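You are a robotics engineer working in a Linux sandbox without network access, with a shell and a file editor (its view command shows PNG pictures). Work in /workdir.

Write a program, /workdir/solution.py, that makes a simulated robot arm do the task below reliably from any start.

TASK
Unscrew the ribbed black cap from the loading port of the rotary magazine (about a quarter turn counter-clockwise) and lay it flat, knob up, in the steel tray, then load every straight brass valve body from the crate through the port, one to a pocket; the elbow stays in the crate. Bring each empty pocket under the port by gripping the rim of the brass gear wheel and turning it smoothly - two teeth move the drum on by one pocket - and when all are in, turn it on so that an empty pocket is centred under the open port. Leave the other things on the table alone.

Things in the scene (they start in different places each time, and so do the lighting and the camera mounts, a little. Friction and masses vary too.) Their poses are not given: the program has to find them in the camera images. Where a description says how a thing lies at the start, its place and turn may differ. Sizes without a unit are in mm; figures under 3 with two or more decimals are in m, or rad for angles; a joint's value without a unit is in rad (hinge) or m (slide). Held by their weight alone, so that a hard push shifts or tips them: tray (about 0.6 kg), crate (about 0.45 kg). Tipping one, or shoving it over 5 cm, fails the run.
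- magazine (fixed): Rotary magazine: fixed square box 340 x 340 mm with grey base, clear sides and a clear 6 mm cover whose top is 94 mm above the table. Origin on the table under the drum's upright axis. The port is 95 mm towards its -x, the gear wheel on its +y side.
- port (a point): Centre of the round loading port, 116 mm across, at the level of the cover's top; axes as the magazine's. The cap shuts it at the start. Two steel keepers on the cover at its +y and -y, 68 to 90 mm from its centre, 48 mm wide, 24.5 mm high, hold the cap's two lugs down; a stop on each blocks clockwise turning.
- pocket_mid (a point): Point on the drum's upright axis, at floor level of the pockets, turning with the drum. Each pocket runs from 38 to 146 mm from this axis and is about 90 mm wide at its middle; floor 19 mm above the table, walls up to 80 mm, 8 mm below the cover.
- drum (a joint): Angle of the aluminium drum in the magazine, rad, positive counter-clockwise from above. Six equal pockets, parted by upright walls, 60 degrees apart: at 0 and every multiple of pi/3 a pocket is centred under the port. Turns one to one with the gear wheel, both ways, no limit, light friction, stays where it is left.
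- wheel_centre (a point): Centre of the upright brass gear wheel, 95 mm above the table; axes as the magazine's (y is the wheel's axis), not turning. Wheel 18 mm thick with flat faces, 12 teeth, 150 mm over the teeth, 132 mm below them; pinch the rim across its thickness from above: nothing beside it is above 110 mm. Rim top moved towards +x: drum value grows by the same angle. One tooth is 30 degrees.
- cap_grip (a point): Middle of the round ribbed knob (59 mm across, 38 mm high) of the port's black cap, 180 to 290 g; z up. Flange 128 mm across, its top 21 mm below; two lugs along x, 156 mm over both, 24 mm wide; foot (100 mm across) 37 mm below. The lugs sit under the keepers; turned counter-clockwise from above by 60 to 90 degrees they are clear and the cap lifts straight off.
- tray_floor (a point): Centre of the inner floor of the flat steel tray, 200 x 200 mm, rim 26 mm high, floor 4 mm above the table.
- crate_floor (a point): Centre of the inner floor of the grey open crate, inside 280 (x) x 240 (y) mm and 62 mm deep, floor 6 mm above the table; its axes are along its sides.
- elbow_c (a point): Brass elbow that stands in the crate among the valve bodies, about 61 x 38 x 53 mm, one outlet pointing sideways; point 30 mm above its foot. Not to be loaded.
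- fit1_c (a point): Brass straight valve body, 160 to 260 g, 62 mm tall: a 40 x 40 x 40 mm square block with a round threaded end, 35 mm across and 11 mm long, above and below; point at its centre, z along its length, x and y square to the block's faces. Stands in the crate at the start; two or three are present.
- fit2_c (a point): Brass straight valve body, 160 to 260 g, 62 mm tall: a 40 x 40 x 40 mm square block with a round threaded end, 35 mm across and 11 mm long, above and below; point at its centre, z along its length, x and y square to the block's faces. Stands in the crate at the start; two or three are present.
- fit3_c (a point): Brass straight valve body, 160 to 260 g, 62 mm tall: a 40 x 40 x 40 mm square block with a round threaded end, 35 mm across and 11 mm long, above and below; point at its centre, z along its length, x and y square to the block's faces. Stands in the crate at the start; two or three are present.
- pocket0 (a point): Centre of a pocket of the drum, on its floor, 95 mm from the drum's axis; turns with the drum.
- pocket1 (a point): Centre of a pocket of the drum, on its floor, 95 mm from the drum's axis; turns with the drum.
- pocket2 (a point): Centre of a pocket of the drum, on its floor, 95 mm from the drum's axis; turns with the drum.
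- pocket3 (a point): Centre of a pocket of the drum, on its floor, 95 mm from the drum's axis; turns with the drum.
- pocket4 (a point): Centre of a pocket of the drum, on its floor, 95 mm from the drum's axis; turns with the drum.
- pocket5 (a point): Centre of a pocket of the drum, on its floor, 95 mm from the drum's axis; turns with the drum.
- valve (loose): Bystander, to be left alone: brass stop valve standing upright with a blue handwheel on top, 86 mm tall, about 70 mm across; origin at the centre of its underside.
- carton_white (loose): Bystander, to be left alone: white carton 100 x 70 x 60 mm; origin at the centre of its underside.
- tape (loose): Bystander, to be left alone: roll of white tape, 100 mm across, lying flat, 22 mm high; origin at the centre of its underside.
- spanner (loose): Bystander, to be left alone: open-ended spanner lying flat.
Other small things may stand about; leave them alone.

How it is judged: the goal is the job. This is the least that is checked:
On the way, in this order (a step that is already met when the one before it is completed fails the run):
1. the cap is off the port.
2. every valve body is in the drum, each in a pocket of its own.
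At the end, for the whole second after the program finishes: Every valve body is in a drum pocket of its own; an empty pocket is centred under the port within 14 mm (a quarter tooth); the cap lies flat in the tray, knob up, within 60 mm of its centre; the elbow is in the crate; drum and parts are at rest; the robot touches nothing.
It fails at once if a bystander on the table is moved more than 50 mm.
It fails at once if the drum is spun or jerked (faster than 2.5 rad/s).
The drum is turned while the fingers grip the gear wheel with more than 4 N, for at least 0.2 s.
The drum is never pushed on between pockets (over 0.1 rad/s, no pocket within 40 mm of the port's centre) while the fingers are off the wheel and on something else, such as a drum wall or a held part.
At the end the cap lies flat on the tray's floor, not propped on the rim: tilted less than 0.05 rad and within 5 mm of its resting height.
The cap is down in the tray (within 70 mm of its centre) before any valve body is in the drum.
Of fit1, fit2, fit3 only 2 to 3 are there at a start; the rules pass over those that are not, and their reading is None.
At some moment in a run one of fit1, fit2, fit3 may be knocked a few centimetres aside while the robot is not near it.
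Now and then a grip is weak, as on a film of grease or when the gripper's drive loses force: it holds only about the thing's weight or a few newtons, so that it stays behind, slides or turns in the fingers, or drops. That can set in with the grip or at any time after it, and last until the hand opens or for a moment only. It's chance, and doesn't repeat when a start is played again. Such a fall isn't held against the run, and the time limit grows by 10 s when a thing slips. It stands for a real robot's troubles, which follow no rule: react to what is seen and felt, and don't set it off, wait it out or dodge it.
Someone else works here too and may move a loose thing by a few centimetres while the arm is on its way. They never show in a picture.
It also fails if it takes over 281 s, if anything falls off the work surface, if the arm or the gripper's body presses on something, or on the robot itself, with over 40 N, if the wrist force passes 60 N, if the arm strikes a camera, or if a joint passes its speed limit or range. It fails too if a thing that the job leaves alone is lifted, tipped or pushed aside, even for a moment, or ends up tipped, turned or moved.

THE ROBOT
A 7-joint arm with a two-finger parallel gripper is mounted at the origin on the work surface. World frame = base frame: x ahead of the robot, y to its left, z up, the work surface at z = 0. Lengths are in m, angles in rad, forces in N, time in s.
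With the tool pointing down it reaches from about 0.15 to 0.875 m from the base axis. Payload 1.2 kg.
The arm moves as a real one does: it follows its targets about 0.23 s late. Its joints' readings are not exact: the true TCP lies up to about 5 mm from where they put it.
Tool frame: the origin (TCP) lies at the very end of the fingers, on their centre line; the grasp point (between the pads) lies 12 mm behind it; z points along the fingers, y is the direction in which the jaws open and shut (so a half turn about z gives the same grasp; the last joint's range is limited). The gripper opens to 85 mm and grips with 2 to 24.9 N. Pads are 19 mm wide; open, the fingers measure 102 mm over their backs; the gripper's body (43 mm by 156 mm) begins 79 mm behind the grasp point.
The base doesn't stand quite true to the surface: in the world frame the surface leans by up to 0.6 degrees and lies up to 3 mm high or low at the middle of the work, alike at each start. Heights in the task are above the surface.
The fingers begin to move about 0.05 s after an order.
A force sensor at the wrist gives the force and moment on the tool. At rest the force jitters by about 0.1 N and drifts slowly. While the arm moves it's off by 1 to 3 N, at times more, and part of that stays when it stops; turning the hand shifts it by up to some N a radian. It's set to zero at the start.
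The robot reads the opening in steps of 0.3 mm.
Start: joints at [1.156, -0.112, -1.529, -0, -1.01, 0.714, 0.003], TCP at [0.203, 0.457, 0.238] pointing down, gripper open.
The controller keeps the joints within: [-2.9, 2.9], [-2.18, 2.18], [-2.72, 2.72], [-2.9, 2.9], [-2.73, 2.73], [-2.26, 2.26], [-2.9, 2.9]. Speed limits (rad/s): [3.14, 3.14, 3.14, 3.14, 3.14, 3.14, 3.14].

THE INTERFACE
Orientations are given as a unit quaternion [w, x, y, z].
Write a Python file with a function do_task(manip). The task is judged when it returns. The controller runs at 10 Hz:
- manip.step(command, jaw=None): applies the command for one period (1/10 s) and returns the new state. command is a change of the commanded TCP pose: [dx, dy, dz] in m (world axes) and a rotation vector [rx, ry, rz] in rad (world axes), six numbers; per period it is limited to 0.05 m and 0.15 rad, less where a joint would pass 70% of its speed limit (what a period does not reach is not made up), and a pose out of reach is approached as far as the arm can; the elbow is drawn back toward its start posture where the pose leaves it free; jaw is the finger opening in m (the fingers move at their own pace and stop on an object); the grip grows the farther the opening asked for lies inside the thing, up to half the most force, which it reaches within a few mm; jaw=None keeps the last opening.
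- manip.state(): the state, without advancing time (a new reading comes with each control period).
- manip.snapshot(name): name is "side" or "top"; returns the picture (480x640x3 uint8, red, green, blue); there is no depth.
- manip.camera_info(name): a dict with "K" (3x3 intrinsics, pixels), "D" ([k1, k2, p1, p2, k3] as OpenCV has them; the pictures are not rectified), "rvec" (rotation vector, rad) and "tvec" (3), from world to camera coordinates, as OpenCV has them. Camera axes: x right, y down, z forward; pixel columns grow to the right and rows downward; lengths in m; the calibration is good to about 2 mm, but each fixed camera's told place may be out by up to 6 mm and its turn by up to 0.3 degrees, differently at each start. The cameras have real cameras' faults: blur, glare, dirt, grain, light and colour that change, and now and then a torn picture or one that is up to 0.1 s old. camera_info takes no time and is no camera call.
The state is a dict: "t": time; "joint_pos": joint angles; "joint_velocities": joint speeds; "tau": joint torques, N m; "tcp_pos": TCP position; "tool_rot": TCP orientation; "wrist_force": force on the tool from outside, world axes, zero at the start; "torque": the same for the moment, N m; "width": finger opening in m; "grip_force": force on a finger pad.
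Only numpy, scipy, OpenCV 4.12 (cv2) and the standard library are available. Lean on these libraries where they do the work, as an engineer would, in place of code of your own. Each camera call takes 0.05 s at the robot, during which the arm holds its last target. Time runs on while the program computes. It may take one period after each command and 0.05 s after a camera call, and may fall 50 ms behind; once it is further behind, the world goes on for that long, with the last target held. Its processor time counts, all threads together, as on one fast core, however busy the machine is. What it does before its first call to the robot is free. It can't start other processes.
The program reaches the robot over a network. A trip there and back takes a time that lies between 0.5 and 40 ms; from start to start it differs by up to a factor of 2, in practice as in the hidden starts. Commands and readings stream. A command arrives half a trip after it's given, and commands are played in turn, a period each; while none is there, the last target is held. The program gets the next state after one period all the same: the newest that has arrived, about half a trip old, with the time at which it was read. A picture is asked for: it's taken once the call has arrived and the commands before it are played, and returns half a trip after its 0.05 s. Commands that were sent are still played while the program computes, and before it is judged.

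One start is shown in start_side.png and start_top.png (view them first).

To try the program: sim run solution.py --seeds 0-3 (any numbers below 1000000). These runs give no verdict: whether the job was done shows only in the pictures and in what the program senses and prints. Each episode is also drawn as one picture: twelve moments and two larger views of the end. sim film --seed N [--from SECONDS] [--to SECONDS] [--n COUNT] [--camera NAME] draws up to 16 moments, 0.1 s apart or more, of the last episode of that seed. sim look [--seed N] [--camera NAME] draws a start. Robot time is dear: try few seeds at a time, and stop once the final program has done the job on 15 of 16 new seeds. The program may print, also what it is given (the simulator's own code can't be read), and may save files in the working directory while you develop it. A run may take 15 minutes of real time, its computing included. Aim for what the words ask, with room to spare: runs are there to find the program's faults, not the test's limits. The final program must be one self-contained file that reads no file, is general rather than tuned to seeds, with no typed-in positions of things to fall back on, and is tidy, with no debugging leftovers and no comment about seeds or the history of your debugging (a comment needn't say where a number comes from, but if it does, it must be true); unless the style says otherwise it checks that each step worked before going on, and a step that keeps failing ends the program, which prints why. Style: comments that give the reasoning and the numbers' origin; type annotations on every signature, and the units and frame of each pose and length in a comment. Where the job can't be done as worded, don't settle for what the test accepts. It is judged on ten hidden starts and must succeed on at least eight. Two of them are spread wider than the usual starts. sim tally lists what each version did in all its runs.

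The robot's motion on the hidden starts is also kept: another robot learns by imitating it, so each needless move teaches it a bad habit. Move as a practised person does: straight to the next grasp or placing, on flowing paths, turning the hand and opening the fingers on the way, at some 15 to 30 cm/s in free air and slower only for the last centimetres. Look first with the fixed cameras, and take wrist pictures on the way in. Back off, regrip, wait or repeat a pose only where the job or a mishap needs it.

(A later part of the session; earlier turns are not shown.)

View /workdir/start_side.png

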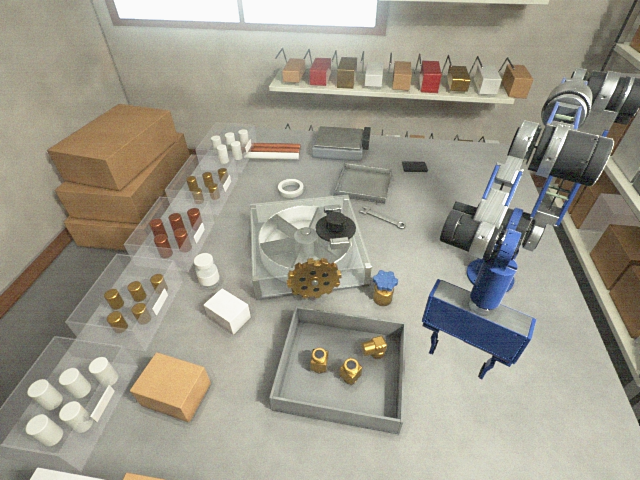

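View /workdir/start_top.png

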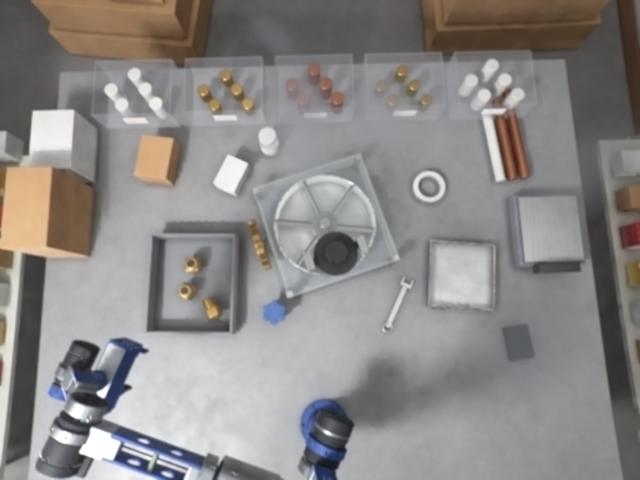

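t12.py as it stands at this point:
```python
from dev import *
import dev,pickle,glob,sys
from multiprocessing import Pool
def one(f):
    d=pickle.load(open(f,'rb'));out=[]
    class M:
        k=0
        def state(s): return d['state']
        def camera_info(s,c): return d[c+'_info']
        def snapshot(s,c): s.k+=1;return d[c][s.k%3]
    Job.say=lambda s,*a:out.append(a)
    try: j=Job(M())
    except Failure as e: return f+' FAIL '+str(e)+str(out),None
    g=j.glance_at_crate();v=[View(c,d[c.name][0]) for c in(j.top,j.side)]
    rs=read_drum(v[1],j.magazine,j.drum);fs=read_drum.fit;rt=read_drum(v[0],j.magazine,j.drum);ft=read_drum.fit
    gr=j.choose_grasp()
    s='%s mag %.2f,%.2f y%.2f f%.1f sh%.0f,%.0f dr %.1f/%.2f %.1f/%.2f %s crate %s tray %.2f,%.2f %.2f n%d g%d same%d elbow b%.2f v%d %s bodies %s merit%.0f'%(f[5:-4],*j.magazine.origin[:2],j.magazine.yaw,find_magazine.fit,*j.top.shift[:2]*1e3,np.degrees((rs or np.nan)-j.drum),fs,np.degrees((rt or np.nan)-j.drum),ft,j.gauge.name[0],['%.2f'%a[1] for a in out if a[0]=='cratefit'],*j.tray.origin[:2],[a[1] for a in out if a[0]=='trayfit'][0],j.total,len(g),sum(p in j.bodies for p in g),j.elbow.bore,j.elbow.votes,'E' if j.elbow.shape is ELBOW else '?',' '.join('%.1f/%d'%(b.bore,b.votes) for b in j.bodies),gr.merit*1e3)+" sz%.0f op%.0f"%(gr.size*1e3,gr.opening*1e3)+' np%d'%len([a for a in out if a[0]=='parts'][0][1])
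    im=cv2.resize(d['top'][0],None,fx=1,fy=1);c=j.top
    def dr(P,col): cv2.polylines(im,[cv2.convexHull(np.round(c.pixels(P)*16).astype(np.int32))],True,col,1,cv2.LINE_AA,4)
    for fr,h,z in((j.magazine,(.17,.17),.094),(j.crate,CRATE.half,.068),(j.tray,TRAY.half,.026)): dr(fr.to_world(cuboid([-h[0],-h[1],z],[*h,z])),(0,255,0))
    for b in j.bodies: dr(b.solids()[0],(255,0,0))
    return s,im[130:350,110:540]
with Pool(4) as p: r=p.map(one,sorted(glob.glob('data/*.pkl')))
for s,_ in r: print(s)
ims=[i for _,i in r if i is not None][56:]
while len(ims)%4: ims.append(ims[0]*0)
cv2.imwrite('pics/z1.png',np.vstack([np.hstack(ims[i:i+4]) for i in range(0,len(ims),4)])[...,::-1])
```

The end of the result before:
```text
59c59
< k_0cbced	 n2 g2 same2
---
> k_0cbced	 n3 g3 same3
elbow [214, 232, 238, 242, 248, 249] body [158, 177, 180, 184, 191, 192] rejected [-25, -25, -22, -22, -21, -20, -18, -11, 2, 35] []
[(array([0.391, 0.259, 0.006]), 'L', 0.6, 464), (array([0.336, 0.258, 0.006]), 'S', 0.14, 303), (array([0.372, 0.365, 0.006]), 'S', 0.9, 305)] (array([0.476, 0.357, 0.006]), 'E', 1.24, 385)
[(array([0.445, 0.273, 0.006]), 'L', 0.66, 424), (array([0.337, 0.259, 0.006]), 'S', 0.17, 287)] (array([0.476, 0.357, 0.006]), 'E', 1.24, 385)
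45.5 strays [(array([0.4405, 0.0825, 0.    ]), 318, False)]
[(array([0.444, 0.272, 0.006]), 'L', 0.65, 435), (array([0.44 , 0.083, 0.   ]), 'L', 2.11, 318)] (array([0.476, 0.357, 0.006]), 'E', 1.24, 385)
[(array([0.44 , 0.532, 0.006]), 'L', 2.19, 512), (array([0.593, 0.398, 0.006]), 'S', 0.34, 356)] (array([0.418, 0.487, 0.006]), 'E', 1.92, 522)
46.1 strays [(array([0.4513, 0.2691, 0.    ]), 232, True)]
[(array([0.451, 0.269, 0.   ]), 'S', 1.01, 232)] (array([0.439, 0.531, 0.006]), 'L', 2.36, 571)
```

```bash
cd /workdir && sed -i 's/\[56:\]/[:56]/; s/im\[130:350,110:540\]/im[170:350,110:310]/; s/%4/%8/; s/i:i+4\]) for i in range(0,len(ims),4)/i:i+8]) for i in range(0,len(ims),8)/' t12.py && python3 t12.py | wc -l
```

View /workdir/pics/z1.png

```text
97
```

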